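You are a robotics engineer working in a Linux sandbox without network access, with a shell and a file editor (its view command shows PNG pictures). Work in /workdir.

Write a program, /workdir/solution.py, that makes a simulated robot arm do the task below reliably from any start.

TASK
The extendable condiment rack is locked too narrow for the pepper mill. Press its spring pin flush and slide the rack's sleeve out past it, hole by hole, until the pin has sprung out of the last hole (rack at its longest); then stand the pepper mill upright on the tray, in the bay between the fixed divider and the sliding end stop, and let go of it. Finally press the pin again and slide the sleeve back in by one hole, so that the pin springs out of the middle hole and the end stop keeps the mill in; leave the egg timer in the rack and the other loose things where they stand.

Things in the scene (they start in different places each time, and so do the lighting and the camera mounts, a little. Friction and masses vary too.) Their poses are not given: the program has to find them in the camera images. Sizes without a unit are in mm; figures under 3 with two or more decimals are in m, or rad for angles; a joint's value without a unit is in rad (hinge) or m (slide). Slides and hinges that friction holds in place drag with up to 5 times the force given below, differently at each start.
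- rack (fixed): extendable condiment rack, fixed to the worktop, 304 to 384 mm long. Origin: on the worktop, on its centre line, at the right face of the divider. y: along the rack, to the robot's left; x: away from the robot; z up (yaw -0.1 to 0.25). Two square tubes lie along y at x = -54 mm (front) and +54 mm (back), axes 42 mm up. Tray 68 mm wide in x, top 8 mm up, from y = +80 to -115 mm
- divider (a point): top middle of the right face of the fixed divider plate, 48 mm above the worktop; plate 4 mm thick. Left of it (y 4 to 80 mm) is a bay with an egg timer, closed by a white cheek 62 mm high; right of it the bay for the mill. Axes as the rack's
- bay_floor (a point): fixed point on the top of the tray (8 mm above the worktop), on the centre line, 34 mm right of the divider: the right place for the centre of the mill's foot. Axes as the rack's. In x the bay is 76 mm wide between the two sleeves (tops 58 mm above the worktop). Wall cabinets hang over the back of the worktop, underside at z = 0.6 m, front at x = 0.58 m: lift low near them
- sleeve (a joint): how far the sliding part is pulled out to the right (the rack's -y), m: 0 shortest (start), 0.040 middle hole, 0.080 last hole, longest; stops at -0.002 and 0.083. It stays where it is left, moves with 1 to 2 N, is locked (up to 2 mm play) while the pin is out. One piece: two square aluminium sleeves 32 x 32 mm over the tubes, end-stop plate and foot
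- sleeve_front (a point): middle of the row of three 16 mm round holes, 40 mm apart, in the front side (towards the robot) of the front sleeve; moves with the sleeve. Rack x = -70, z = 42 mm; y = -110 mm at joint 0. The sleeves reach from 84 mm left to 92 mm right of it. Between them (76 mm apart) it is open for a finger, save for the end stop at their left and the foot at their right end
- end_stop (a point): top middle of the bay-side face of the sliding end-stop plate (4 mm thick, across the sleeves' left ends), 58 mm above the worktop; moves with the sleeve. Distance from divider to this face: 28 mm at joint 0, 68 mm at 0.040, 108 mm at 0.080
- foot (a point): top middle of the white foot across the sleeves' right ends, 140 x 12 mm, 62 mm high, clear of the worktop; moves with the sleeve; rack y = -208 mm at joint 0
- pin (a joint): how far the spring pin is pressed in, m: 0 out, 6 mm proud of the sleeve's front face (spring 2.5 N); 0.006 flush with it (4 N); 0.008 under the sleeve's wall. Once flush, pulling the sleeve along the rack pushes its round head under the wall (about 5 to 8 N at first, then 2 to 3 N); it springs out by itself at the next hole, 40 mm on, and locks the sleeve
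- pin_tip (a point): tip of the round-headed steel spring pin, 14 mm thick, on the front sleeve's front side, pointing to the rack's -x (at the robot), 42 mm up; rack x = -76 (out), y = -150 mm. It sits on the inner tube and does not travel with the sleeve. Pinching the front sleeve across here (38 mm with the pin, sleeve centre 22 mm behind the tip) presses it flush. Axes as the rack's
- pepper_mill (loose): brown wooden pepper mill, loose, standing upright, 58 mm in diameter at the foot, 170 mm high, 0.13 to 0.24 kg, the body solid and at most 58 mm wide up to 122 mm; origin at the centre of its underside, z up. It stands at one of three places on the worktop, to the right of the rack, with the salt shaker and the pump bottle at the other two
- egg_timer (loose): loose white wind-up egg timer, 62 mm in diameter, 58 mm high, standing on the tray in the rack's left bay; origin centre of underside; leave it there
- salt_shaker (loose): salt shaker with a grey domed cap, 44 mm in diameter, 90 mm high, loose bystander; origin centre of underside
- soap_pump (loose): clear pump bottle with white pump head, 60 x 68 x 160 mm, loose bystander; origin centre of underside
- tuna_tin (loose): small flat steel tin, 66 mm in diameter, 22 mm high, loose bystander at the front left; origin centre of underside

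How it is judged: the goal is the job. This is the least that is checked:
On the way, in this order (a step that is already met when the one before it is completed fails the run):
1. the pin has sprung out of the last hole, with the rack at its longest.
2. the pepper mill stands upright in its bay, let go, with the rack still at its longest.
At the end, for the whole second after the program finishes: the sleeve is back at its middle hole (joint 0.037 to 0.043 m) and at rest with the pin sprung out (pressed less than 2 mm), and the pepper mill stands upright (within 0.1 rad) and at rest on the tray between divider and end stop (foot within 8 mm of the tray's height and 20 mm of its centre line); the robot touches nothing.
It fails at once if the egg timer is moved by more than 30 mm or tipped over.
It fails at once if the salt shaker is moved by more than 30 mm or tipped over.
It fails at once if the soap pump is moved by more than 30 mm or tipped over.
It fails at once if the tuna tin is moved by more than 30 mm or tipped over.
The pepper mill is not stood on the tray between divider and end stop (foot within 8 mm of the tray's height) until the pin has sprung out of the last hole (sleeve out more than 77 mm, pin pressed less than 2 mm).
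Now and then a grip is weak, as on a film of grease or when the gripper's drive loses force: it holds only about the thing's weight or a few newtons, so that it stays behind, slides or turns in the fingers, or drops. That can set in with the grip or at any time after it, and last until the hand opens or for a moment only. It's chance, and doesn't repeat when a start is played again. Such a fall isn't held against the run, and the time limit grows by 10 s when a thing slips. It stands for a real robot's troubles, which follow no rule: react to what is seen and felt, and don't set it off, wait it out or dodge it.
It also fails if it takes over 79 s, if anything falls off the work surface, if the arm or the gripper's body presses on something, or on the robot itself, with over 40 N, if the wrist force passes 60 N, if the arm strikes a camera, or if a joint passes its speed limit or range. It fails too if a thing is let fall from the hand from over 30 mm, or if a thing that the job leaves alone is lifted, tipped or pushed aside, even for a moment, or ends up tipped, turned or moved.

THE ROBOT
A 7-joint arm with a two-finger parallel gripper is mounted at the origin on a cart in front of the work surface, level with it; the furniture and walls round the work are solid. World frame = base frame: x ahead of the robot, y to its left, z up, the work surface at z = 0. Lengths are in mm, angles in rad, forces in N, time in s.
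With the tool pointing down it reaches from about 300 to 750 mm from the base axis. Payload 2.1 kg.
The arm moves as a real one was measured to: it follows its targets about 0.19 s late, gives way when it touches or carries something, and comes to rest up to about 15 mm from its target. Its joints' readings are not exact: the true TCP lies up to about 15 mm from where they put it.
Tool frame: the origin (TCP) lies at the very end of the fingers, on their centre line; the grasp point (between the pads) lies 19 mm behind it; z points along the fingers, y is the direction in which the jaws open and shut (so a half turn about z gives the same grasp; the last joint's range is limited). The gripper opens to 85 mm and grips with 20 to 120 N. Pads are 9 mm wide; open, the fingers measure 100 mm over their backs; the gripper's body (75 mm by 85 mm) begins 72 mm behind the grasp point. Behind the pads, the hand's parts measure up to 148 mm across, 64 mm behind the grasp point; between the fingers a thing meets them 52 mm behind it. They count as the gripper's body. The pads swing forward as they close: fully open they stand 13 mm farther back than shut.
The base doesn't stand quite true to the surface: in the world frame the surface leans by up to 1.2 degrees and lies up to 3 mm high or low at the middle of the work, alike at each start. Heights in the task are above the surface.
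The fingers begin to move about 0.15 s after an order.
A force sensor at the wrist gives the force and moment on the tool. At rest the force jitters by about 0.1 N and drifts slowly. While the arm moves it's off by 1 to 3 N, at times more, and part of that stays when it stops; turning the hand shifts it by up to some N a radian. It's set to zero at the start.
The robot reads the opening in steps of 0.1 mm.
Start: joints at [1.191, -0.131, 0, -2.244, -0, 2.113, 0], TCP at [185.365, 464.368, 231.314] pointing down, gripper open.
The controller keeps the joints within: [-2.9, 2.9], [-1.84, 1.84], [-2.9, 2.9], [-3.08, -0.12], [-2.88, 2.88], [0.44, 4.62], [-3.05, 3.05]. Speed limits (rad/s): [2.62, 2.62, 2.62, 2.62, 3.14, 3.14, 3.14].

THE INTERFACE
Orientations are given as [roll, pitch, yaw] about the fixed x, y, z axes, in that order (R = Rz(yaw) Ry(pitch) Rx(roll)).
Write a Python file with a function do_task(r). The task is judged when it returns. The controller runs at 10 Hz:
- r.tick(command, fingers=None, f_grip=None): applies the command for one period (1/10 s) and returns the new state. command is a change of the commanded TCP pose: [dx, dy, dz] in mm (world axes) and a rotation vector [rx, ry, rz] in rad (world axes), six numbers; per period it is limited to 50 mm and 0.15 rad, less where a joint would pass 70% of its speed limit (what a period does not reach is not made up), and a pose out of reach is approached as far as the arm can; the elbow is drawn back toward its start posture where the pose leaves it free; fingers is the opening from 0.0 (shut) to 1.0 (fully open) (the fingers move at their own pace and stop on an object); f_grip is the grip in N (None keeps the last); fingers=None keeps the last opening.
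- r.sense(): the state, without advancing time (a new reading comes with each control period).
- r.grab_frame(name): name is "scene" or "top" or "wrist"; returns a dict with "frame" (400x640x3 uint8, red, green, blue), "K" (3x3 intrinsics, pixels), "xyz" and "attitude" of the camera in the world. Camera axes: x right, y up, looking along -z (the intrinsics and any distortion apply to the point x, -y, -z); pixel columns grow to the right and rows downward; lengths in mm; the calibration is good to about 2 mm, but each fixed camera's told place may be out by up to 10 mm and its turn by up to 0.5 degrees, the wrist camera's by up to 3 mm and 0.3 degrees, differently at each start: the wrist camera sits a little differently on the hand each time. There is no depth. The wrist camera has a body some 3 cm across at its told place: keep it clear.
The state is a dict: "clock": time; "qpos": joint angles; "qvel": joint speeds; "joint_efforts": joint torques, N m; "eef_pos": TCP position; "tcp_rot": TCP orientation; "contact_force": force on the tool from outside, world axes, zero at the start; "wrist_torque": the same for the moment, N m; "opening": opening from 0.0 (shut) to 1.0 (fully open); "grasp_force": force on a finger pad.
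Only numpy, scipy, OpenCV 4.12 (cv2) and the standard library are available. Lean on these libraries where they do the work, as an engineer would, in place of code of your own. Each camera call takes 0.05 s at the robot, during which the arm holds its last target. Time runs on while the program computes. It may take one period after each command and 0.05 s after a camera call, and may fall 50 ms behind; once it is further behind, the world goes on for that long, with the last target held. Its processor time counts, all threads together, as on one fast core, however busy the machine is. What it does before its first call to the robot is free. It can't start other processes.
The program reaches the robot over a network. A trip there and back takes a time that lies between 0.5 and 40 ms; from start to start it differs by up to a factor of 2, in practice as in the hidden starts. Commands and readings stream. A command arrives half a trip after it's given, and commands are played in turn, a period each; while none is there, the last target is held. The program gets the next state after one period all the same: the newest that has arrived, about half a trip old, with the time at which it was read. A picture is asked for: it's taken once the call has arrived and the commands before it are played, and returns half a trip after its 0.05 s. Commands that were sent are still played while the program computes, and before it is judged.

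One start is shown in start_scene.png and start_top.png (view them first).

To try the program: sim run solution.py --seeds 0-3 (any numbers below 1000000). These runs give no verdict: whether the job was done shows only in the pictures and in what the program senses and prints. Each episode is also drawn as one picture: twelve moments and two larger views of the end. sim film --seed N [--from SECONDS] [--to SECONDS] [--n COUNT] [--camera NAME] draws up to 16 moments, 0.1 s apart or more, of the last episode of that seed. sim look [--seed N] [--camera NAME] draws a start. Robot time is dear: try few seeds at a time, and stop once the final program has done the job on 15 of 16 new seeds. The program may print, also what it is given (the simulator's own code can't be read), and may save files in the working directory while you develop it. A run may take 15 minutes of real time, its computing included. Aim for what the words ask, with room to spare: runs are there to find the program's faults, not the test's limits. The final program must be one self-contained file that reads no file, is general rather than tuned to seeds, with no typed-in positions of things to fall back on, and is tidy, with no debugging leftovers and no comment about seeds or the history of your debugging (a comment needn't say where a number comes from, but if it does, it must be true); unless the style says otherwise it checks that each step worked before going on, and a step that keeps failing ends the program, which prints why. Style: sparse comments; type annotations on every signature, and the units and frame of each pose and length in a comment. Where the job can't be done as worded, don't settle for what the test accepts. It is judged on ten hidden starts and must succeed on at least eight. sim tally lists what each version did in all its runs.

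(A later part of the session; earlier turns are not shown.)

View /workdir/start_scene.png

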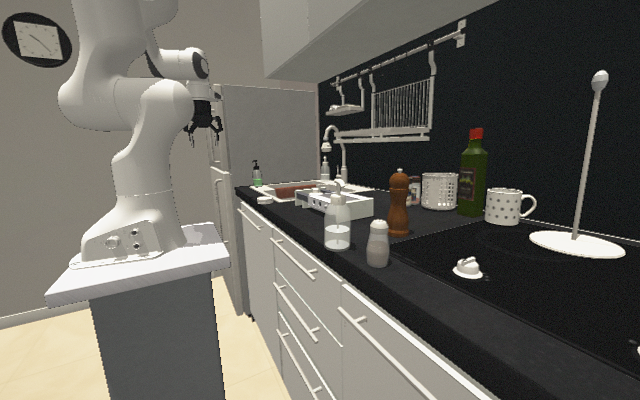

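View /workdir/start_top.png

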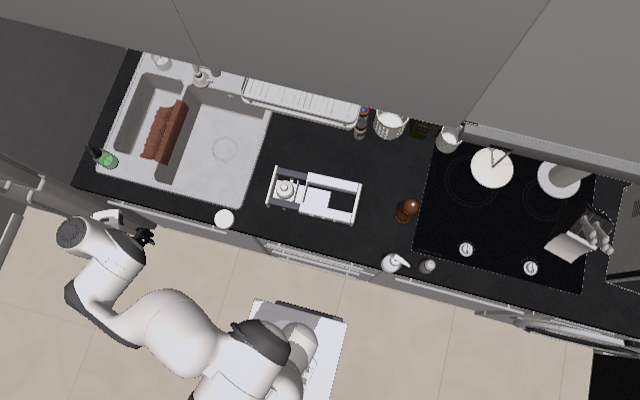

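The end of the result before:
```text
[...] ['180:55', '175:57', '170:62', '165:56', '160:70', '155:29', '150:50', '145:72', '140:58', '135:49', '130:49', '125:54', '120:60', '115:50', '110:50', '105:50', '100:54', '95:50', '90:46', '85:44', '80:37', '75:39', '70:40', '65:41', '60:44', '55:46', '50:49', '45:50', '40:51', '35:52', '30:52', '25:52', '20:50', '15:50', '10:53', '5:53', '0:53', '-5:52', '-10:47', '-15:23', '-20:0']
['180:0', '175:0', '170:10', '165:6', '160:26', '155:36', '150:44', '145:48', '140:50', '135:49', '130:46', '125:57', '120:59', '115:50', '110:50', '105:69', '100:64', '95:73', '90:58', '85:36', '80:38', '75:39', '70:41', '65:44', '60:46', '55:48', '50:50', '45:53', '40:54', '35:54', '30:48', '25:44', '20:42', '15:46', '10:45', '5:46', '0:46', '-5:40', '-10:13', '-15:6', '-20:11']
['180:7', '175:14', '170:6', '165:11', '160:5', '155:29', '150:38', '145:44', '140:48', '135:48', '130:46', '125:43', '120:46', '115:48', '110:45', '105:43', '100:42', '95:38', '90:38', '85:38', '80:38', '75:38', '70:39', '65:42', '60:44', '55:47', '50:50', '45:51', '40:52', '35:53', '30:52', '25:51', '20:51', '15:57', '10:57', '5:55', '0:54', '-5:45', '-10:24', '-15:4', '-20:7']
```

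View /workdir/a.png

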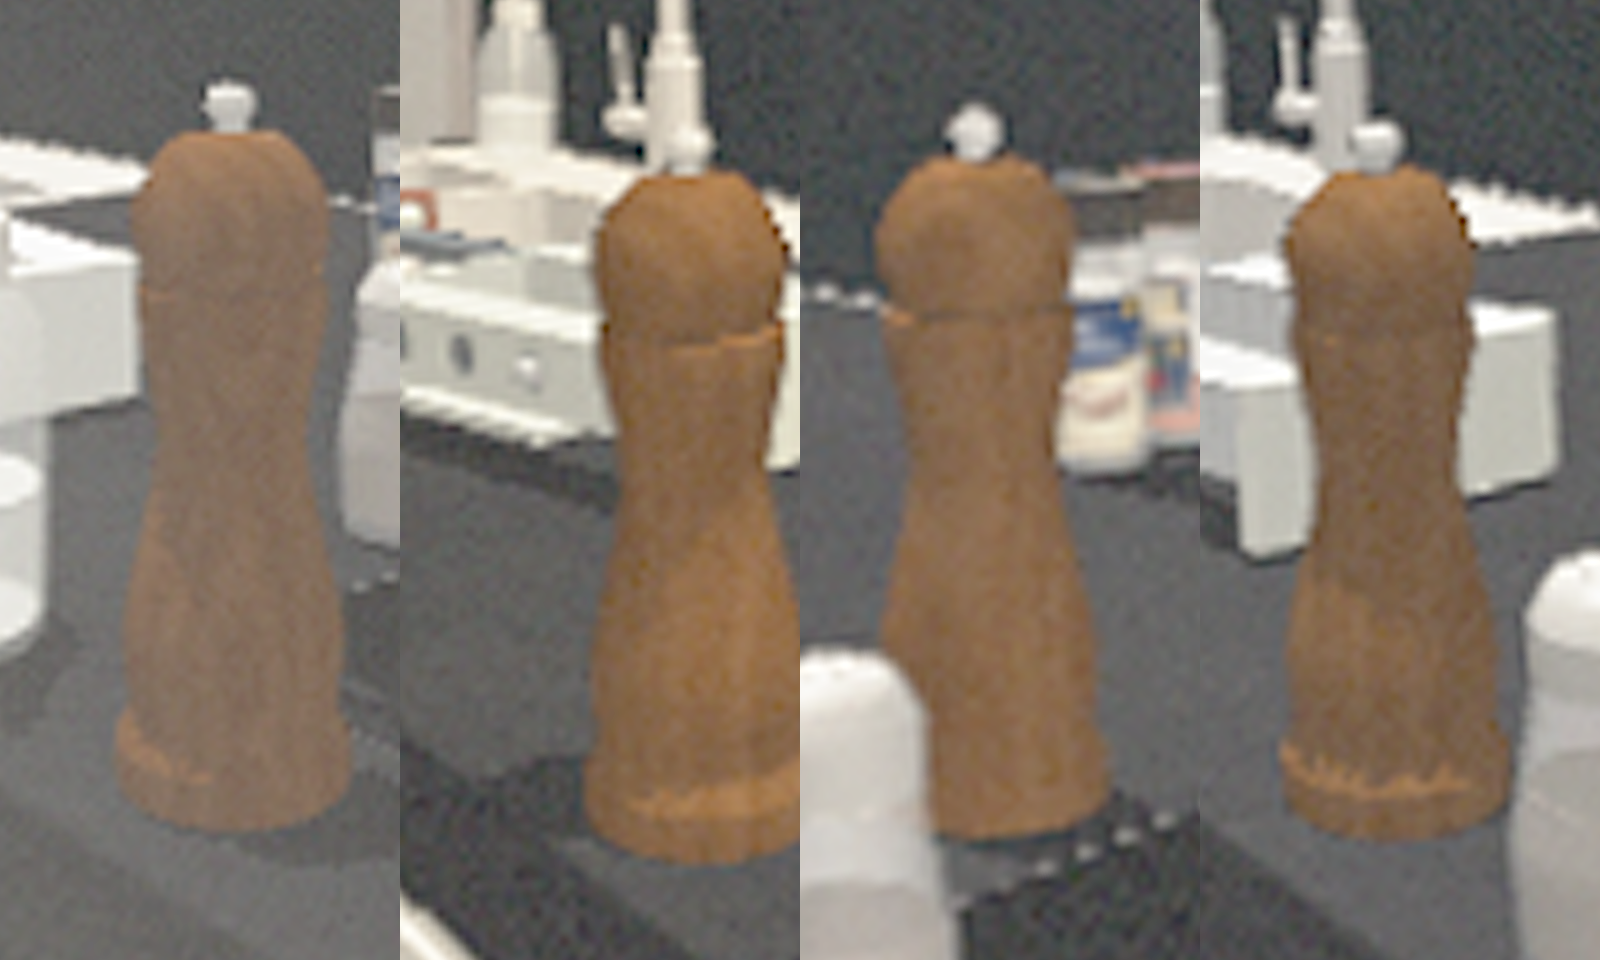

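```bash
cd /workdir; cat > vis.py <<'E'
"""Extend the condiment rack, stand the pepper mill in it, and close the rack by one hole.

Lengths are in mm, angles in rad, forces in N, times in s. Frames: world (the robot's base, as its
joint readings put it), tool, rack and mill, all as in the task's description.
"""
from dataclasses import dataclass, replace
from typing import Any, Callable, Optional, Sequence

import cv2
import numpy as np
from scipy.ndimage import gaussian_filter1d
from scipy.optimize import least_squares
from scipy.spatial.transform import Rotation

Array = np.ndarray
cv2.setNumThreads(1)

PIN = np.array([-76.0, -150.0, 42.0])  # pin tip when out; mm, rack frame
PINCH = np.array([-54.0, -150.0, 26.0])  # TCP that pinches the sleeve across the pin; mm, rack frame
BAY = np.array([0.0, -34.0, 8.0])  # place for the mill's foot; mm, rack frame
HOLE_PITCH = 40.0  # mm along the rack
# The mill's outline as (height, radius); mm, mill frame
MILL_PROFILE = np.array([(0, 29), (12, 29), (18, 26), (33, 27), (50, 25), (85, 19), (114, 22.5), (120, 22),
                         (127, 23.5), (134, 24), (140, 23.3), (145, 21.5), (149, 19.3), (153, 16), (157, 11),
                         (165, 6.5), (169, 4)])


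class Failure(Exception):
    """A step that could not be done."""


@dataclass
class Pose:
    pos: Array  # origin; mm, world frame
    rot: Rotation  # body to world

    def world(self, points: Any) -> Array:
        """Points in mm, from the body's frame to the world's."""
        return np.asarray(points, float) @ self.rot.as_matrix().T + self.pos

    def local(self, points: Any) -> Array:
        """Points in mm, from the world's frame to the body's."""
        return (np.asarray(points, float) - self.pos) @ self.rot.as_matrix()

    def moved(self, step: Any) -> "Pose":
        """The pose shifted (mm) and turned (rotation vector, rad) by six numbers in its own frame."""
        return Pose(self.world(step[:3]), self.rot * Rotation.from_rotvec(step[3:6]))


@dataclass
class View:
    image: Array  # RGB, float32
    K: Array
    eye: Pose  # camera in the world, mm; x right, y down, z ahead
    clear: Array  # mask of the pixels that the hand does not hide

    def project(self, points: Array) -> Array:
        """Pixels of points given in mm, world frame."""
        p = self.eye.local(points) @ self.K.T
        return p[..., :2] / p[..., 2:]

    def on_plane(self, pixel: Array, z: float) -> Array:
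        """Where a pixel's ray meets height z; mm, world frame."""
        ray = self.eye.rot.apply(np.linalg.solve(self.K, [*pixel, 1.0]))
        return self.eye.pos + ray * (z - self.eye.pos[2]) / ray[2]


def sample(image: Array, pixels: Array) -> Array:
    return cv2.remap(image, pixels.astype(np.float32), None, cv2.INTER_LINEAR)


def brightness(rgb: Array) -> Array:
    return np.log(rgb @ np.full(3, 1 / 3, np.float32) + 15)


def brownness(rgb: Array) -> Array:
    return 2 * (rgb @ np.float32([2, -1, -1])) / (rgb @ np.ones(3, np.float32) + 40)


def line(start: Sequence[float], end: Sequence[float], outward: Sequence[float], count: int) -> Array:
    """Rows of (point, direction along the edge, direction to its dark side); mm, in the frame given."""
    along = np.subtract(end, start) / np.linalg.norm(np.subtract(end, start))
    return np.hstack([np.linspace(start, end, count), np.tile([*along, *outward], (count, 1))])


def edge_normals(view: View, pose: Pose, edges: Array) -> tuple[Array, Array]:
    """The points of edges (mm, body frame) and their outward normals in the image."""
    at, along, out = (view.project(pose.world(edges[:, :3] + d)) for d in (0, edges[:, 3:6], edges[:, 6:]))
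    normals = (along - at)[:, ::-1] * [1, -1]
    normals *= np.sign(np.sum(normals * (out - at), 1, keepdims=True))
    return edges[:, :3], normals / np.linalg.norm(normals, axis=1, keepdims=True)


Outline = Callable[[View, Pose], tuple[Array, Array]]
Feature = Callable[[Array], Array]


def find_edges(view: View, pixels: Array, normals: Array, reach: int, feature: Feature) -> tuple[Array, Array]:
    """Per normal, how many pixels out the feature drops most, and whether that is a clear edge."""
    steps = np.arange(-reach - 3, reach + 3.1, 0.5)
    grid = pixels[:, None] + steps[:, None] * normals[:, None]
    side = normals[:, None, ::-1] * [1, -1]
    rgb = sum(sample(view.image, grid + k * side) for k in (-1, 0, 1)) / 3
    value = feature(rgb)
    drop = (value[:, :-6] - value[:, 6:])[:, 3:-3]
    best = drop.argmax(1)
    rows = np.arange(len(pixels))[:, None]
    window = best[:, None] + np.arange(13)
    colours = rgb[rows, window]
    slope = np.einsum("nkc,nc->nk", -np.diff(colours, axis=1), colours[:, 2] - colours[:, -3])
    weight = np.maximum(slope - 0.25 * slope.max(1, keepdims=True), 0) + 1e-9
    offset = np.sum(weight * (steps[window[:, :-1]] + 0.25), 1) / weight.sum(1)
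    seen = sample(view.clear, grid)[rows, window].min(1) > 0.99
    return offset, seen & (drop.max(1) > 0.3)


def search(view: View, pose: Pose, outline: Outline, feature: Feature, span: Sequence[float]) -> Pose:
    """The best match of the outline within +-span (mm, body x and y) of the pose."""
    points, normals = outline(view, pose)
    smooth = cv2.GaussianBlur(feature(view.image), (0, 0), 2.0)
    slope = np.dstack([cv2.Sobel(smooth, -1, 1, 0) * view.clear, cv2.Sobel(smooth, -1, 0, 1) * view.clear])
    shifts = np.mgrid[-span[0]:span[0] + 1:2.0, -span[1]:span[1] + 1:2.0, 0:1].reshape(3, -1).T
    fall = -np.sum(sample(slope, view.project(pose.world(points + shifts[:, None]))) * normals, -1)
    return Pose(pose.world(shifts[np.tanh(fall).sum(1).argmax()]), pose.rot)


def fit(views: Sequence[View], pose: Pose, outline: Outline, feature: Feature,
        spread: Sequence[float]) -> tuple[Pose, Array]:
    """Fit an outline to the views, from a pose known to +-spread (mm and rad, body frame).

    Also returns the outline's points that lie on an edge; mm, body frame.
    """
    step = np.zeros(6)
    for reach in (7, 4, 2):
        found = []
        for view in views:
            points, normals = outline(view, pose.moved(step))
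            pixels = view.project(pose.moved(step).world(points))
            offset, ok = find_edges(view, pixels, normals, reach, feature)
            found.append((view, points[ok], normals[ok], np.sum(pixels * normals, 1)[ok] + offset[ok]))

        def misfit(x: Array) -> Array:
            trial = pose.moved(x)
            return np.concatenate([np.sum(v.project(trial.world(p)) * n, 1) - d for v, p, n, d in found])

        def residual(x: Array) -> Array:
            e = misfit(x)
            return np.concatenate([np.sign(e) * np.sqrt(np.log1p((4 * e / reach) ** 2)) * reach / 4, x / spread])

        step = least_squares(residual, step, x_scale=spread, method="lm", ftol=1e-3, max_nfev=60).x
    return pose.moved(step), np.vstack([p for _, p, _, _ in found])[np.abs(misfit(step)) < 1.0]


def slider_outline(view: View, pose: Pose) -> tuple[Array, Array]:
    """Outer edges of the rack's sliding part; mm, in the rack frame carried along with the sleeve."""
    eye = pose.local(view.eye.pos)
    edges = []
    for side in (-1, 1):
        outer = 58 if side * eye[0] < 70 else 26
        edges.append(line((70 * side, -32, outer), (70 * side, -196, outer), (side, 0, 0), 30))
        edges.append(line((44 * side, -26, 58), (64 * side, -26, 58), (0, 1, 0), 5))
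        if side * eye[0] > 38:
            edges.append(line((38 * side, -125, 58), (38 * side, -190, 58), (-side, 0, 0), 10))
    # The foot's rim is rounded, so its outline depends on the line of sight.
    radius = FOOT_R
    centre = np.array([0, -214 + radius, 62 - radius])
    sight = eye - centre
    rim = centre + radius * np.array([0, -sight[2], sight[1]]) / np.hypot(*sight[1:])
    if eye[1] > -214:
        edges.append(line(rim - (62, 0, 0), rim + (62, 0, 0), (0, -1, 0), 24))
    else:
        edges.append(line((-62, -214, FOOT_Z), (62, -214, FOOT_Z), (0, -1, 0), 24))
    return edge_normals(view, pose, np.vstack(edges))

FOOT_R=4.; FOOT_Z=4.

def mill_outline(view: View, pose: Pose) -> tuple[Array, Array]:
    """Points of the mill (mm, mill frame) on the convex hull of its image, with their normals there."""
    turn = np.linspace(0, 2 * np.pi, 48, endpoint=False)
    points = np.vstack([np.column_stack([r * np.cos(turn), r * np.sin(turn), np.full(48, z)])
                        for z, r in MILL_PROFILE])
    pixels = view.project(pose.world(points))
    hull = cv2.convexHull(pixels.astype(np.float32), returnPoints=False)[:, 0]
    sides = np.roll(pixels[hull], -1, 0) - pixels[hull]
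    sides /= np.linalg.norm(sides, axis=1, keepdims=True)
    normals = (sides + np.roll(sides, 1, 0))[:, ::-1] * [1, -1]
    return points[hull], normals / np.linalg.norm(normals, axis=1, keepdims=True)


def pad_outline(view: View, pose: Pose) -> tuple[Array, Array]:
    """The border of each open finger's grey side with its black pad; mm, tool frame."""
    edges = []
    for side in (-1, 1):
        y = PAD_Y * side
        edges.append(line((-4.5, y, -24), (-4.5, y, -50), (0, -side, 0), 12))
        edges.append(line((-3, y, PAD_Z), (2.5, y, PAD_Z), (0, 0, 1), 8))
    return edge_normals(view, pose, np.vstack(edges))

PAD_Y=43.5; PAD_Z=-54.

def find_pin(view: View, slider: Pose, y: float, span: float) -> tuple[float, float]:
    """The pin's y, sought within y +- span, and how proud of the sleeve it stands; mm, slider frame."""
    proud, along = np.arange(2.0, 10.0, 0.25), np.arange(y - span - 10, y + span + 10, 0.5)
    xs, ys = np.meshgrid(-70 - proud, along)
    patch = sample(view.image, view.project(slider.world(np.dstack([xs, ys, np.full_like(xs, PIN[2])])))).mean(2)
    patch -= np.median(patch, axis=0)
    bump = gaussian_filter1d(patch[:, 1:6].mean(1), 1.5)
    wide = gaussian_filter1d(bump, 6)
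    peak = 20 + int((wide[20:-20] - np.maximum(wide[:-40], wide[40:])).argmax())
    level = np.median(bump[peak - 6:peak + 7])
    if level < 12:
        return y, 0.0
    near = slice(peak - 18, peak + 19)
    centre = np.average(along[near], weights=np.clip(bump[near] / level - 0.25, 0, 0.4) + 1e-9)
    across = patch[np.abs(along - centre) < 2].mean(0)
    return float(centre), float(proud[np.argmax(across < 0.4 * level)])


def make_view(shot: dict[str, Any]) -> View:
    rot = Rotation.from_euler("xyz", shot["attitude"]) * Rotation.from_euler("x", np.pi)
    image = shot["frame"].astype(np.float32)
    return View(image, np.asarray(shot["K"]), Pose(np.array(shot["xyz"]), rot), np.ones(image.shape[:2], np.float32))


def hand_mask(view: View, tool: Pose, opening: float) -> Array:
    """Pixels of the wrist view that the hand does not hide; opening in mm."""
    half = opening / 2 - 2
    rim = [(0, 140, -75), (-9, half + 45, -60), (-9, half + 12, -8), (-9, half, -8), (4, half, -8), (4, half, -55), (6, 20, -75)]
    rim = np.array(rim + [(x, -y, z) for x, y, z in rim[::-1]])
    polygon = view.project(tool.world(rim))
    height, width = view.clear.shape
    polygon = np.vstack([polygon, [(-width, 2 * height), (2 * width, 2 * height)]])
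    return cv2.fillPoly(view.clear.copy(), [polygon.round().astype(np.int32)], 0.0)
E
cat > t2.py <<'E'
from vis import *
import vis,pickle,glob,time,lib0
def tool(s): return Pose(s['eef_pos'],Rotation.from_euler('xyz',s['tcp_rot']))
def draw(v,pose,ol,crop=None,z=2):
    im=cv2.resize((255*(v.image/255)**.6*(.7+.3*v.clear[...,None])).astype(np.uint8),None,fx=z,fy=z,interpolation=cv2.INTER_CUBIC)
    p,n=ol(v,pose)
    for u,m in zip((v.project(pose.world(p))+.5)*z-.5,n):
        cv2.line(im,tuple(u.round().astype(int)),tuple((u+m*4).round().astype(int)),(0,255,0),1)
    return im if crop is None else im[crop[0]*z:crop[1]*z,crop[2]*z:crop[3]*z]
if __name__=='__main__':
  np.set_printoptions(precision=2,suppress=True)
  ims=[]
  for f in sorted(glob.glob('d/p0_*')):
    d=pickle.load(open(f,'rb'));v=make_view(d['wrist']);T=tool(d['s'])
    p,inl=fit([v],T,pad_outline,brightness,[4,4,4,1e-4,1e-4,1e-4]);print(T.local(p.pos),len(inl))
    ims.append(draw(v,p,pad_outline,(235,320,170,440),5))
  cv2.imwrite('b.png',np.vstack(ims)[...,::-1]);rows=[]
  for f in sorted(glob.glob('d/p1_*')):
    fr,log,(x,y,a)=pickle.load(open(f,'rb'));ims=[]
    P=Pose(np.array([x,y,0.]),Rotation.from_euler('z',a))
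    for k in 'abcd':
        t=time.process_time()
        v=make_view(fr[k][0]);s=fr[k][1];v.clear=hand_mask(v,tool(s),s['opening']*85)
        Q=search(v,P,slider_outline,brightness,(30,30))
        Q,inl=fit([v],Q,slider_outline,brightness,[10,10,10,.02,.02,.03])
        print(k,Q.pos,Q.world(PIN),np.degrees(Q.rot.as_euler('xyz')),len(inl),find_pin(v,Q,-150,8),time.process_time()-t)
        if k in 'ac':ims.append(draw(v,Q,slider_outline,(0,360,100,460)))
    m=lib0.mill(fr['top'][0])[0][1];M=Pose(np.array([m[0],m[1],0]),Rotation.identity());vs=[]
    for k in ['m','m2']:
        v=make_view(fr[k][0]);s=fr[k][1];v.clear=hand_mask(v,tool(s),s['opening']*85);vs.append(v)
        Q=search(v,M,mill_outline,brownness,(30,30))
        Q,inl=fit([v],Q,mill_outline,brownness,[10,10,10,.03,.03,.01])
        print(k,Q.pos,Q.world([0,0,135]),np.degrees(Q.rot.as_euler('xyz')),len(inl),len(mill_outline(v,Q)[0]))
    Q,inl=fit(vs,Q,mill_outline,brownness,[10,10,10,.03,.03,.01]);print(Q.pos,Q.world([0,0,135]),np.degrees(Q.rot.as_euler('xyz')),len(inl))
    ims.append(draw(v,Q,mill_outline,(135,255,270,350),6))
    rows.append(np.hstack(ims))
  cv2.imwrite('a.png',np.vstack(rows)[...,::-1])
E
python3 t2.py
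```

View /workdir/a.png

View /workdir/b.png

```text
[ 1.2  -1.74 -5.79] 40
[ 0.73  1.13 -5.5 ] 40
[ 1.8  -1.13 -4.3 ] 40
[-0.57 -0.87 -6.15] 40
a [536.15 166.63   9.01] [494.68   3.33  49.7 ] [-0.32 -1.6  13.01] 102 (-150.5154785171263, 6.25) 0.06557342799999999
b [534.91 165.7    8.33] [493.46   3.05  51.55] [-1.04 -1.11 12.96] 91 (-150.74167643072047, 5.5) 0.07369852599999982
c [533.94 164.93   8.06] [492.92   2.32  51.83] [-1.03 -0.69 12.99] 79 (-150.85825942996988, 5.25) 0.05720952499999976
d [533.96 164.85   8.01] [492.93   2.26  51.86] [-1.06 -0.69 12.99] 81 (-150.87864377453297, 5.25) 0.09084561899999999
m [ 398.16 -271.76   11.98] [ 391.93 -270.54  146.84] [-0.52 -2.64  0.01] 44 54
m2 [ 397.76 -271.36   14.94] [ 391.07 -271.11  149.77] [-0.1  -2.84  0.01] 47 54
[ 397.8  -271.62   16.31] [ 390.95 -271.68  151.13] [ 0.02 -2.91  0.01] 92
a [540.73 125.24   9.56] [448.67 -15.82  50.38] [-0.37 -1.6  -5.86] 92 (-150.60713163147375, 6.5) 0.06283521199999997
b [538.22 124.98  10.46] [447.28 -16.43  52.58] [-0.43 -0.75 -5.66] 85 (-150.5832701727127, 5.5) 0.05997744999999988
c [536.69 123.9   10.72] [446.27 -17.69  53.36] [-0.4  -0.31 -5.58] 69 (-150.44013267205543, 5.25) 0.03665298900000025
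d [536.73 123.8   10.68] [446.26 -17.73  53.4 ] [-0.44 -0.32 -5.59] 70 (-150.46391839453216, 5.25) 0.05257315099999982
m [ 399.37 -375.38   22.47] [ 397.49 -372.44  157.42] [-1.25 -0.8   0.01] 54 54
m2 [ 398.98 -375.08   21.09] [ 397.31 -372.62  156.06] [-1.05 -0.71  0.01] 56 56
[ 399.23 -375.28   21.57] [ 397.35 -372.47  156.53] [-1.19 -0.8   0.02] 109
```

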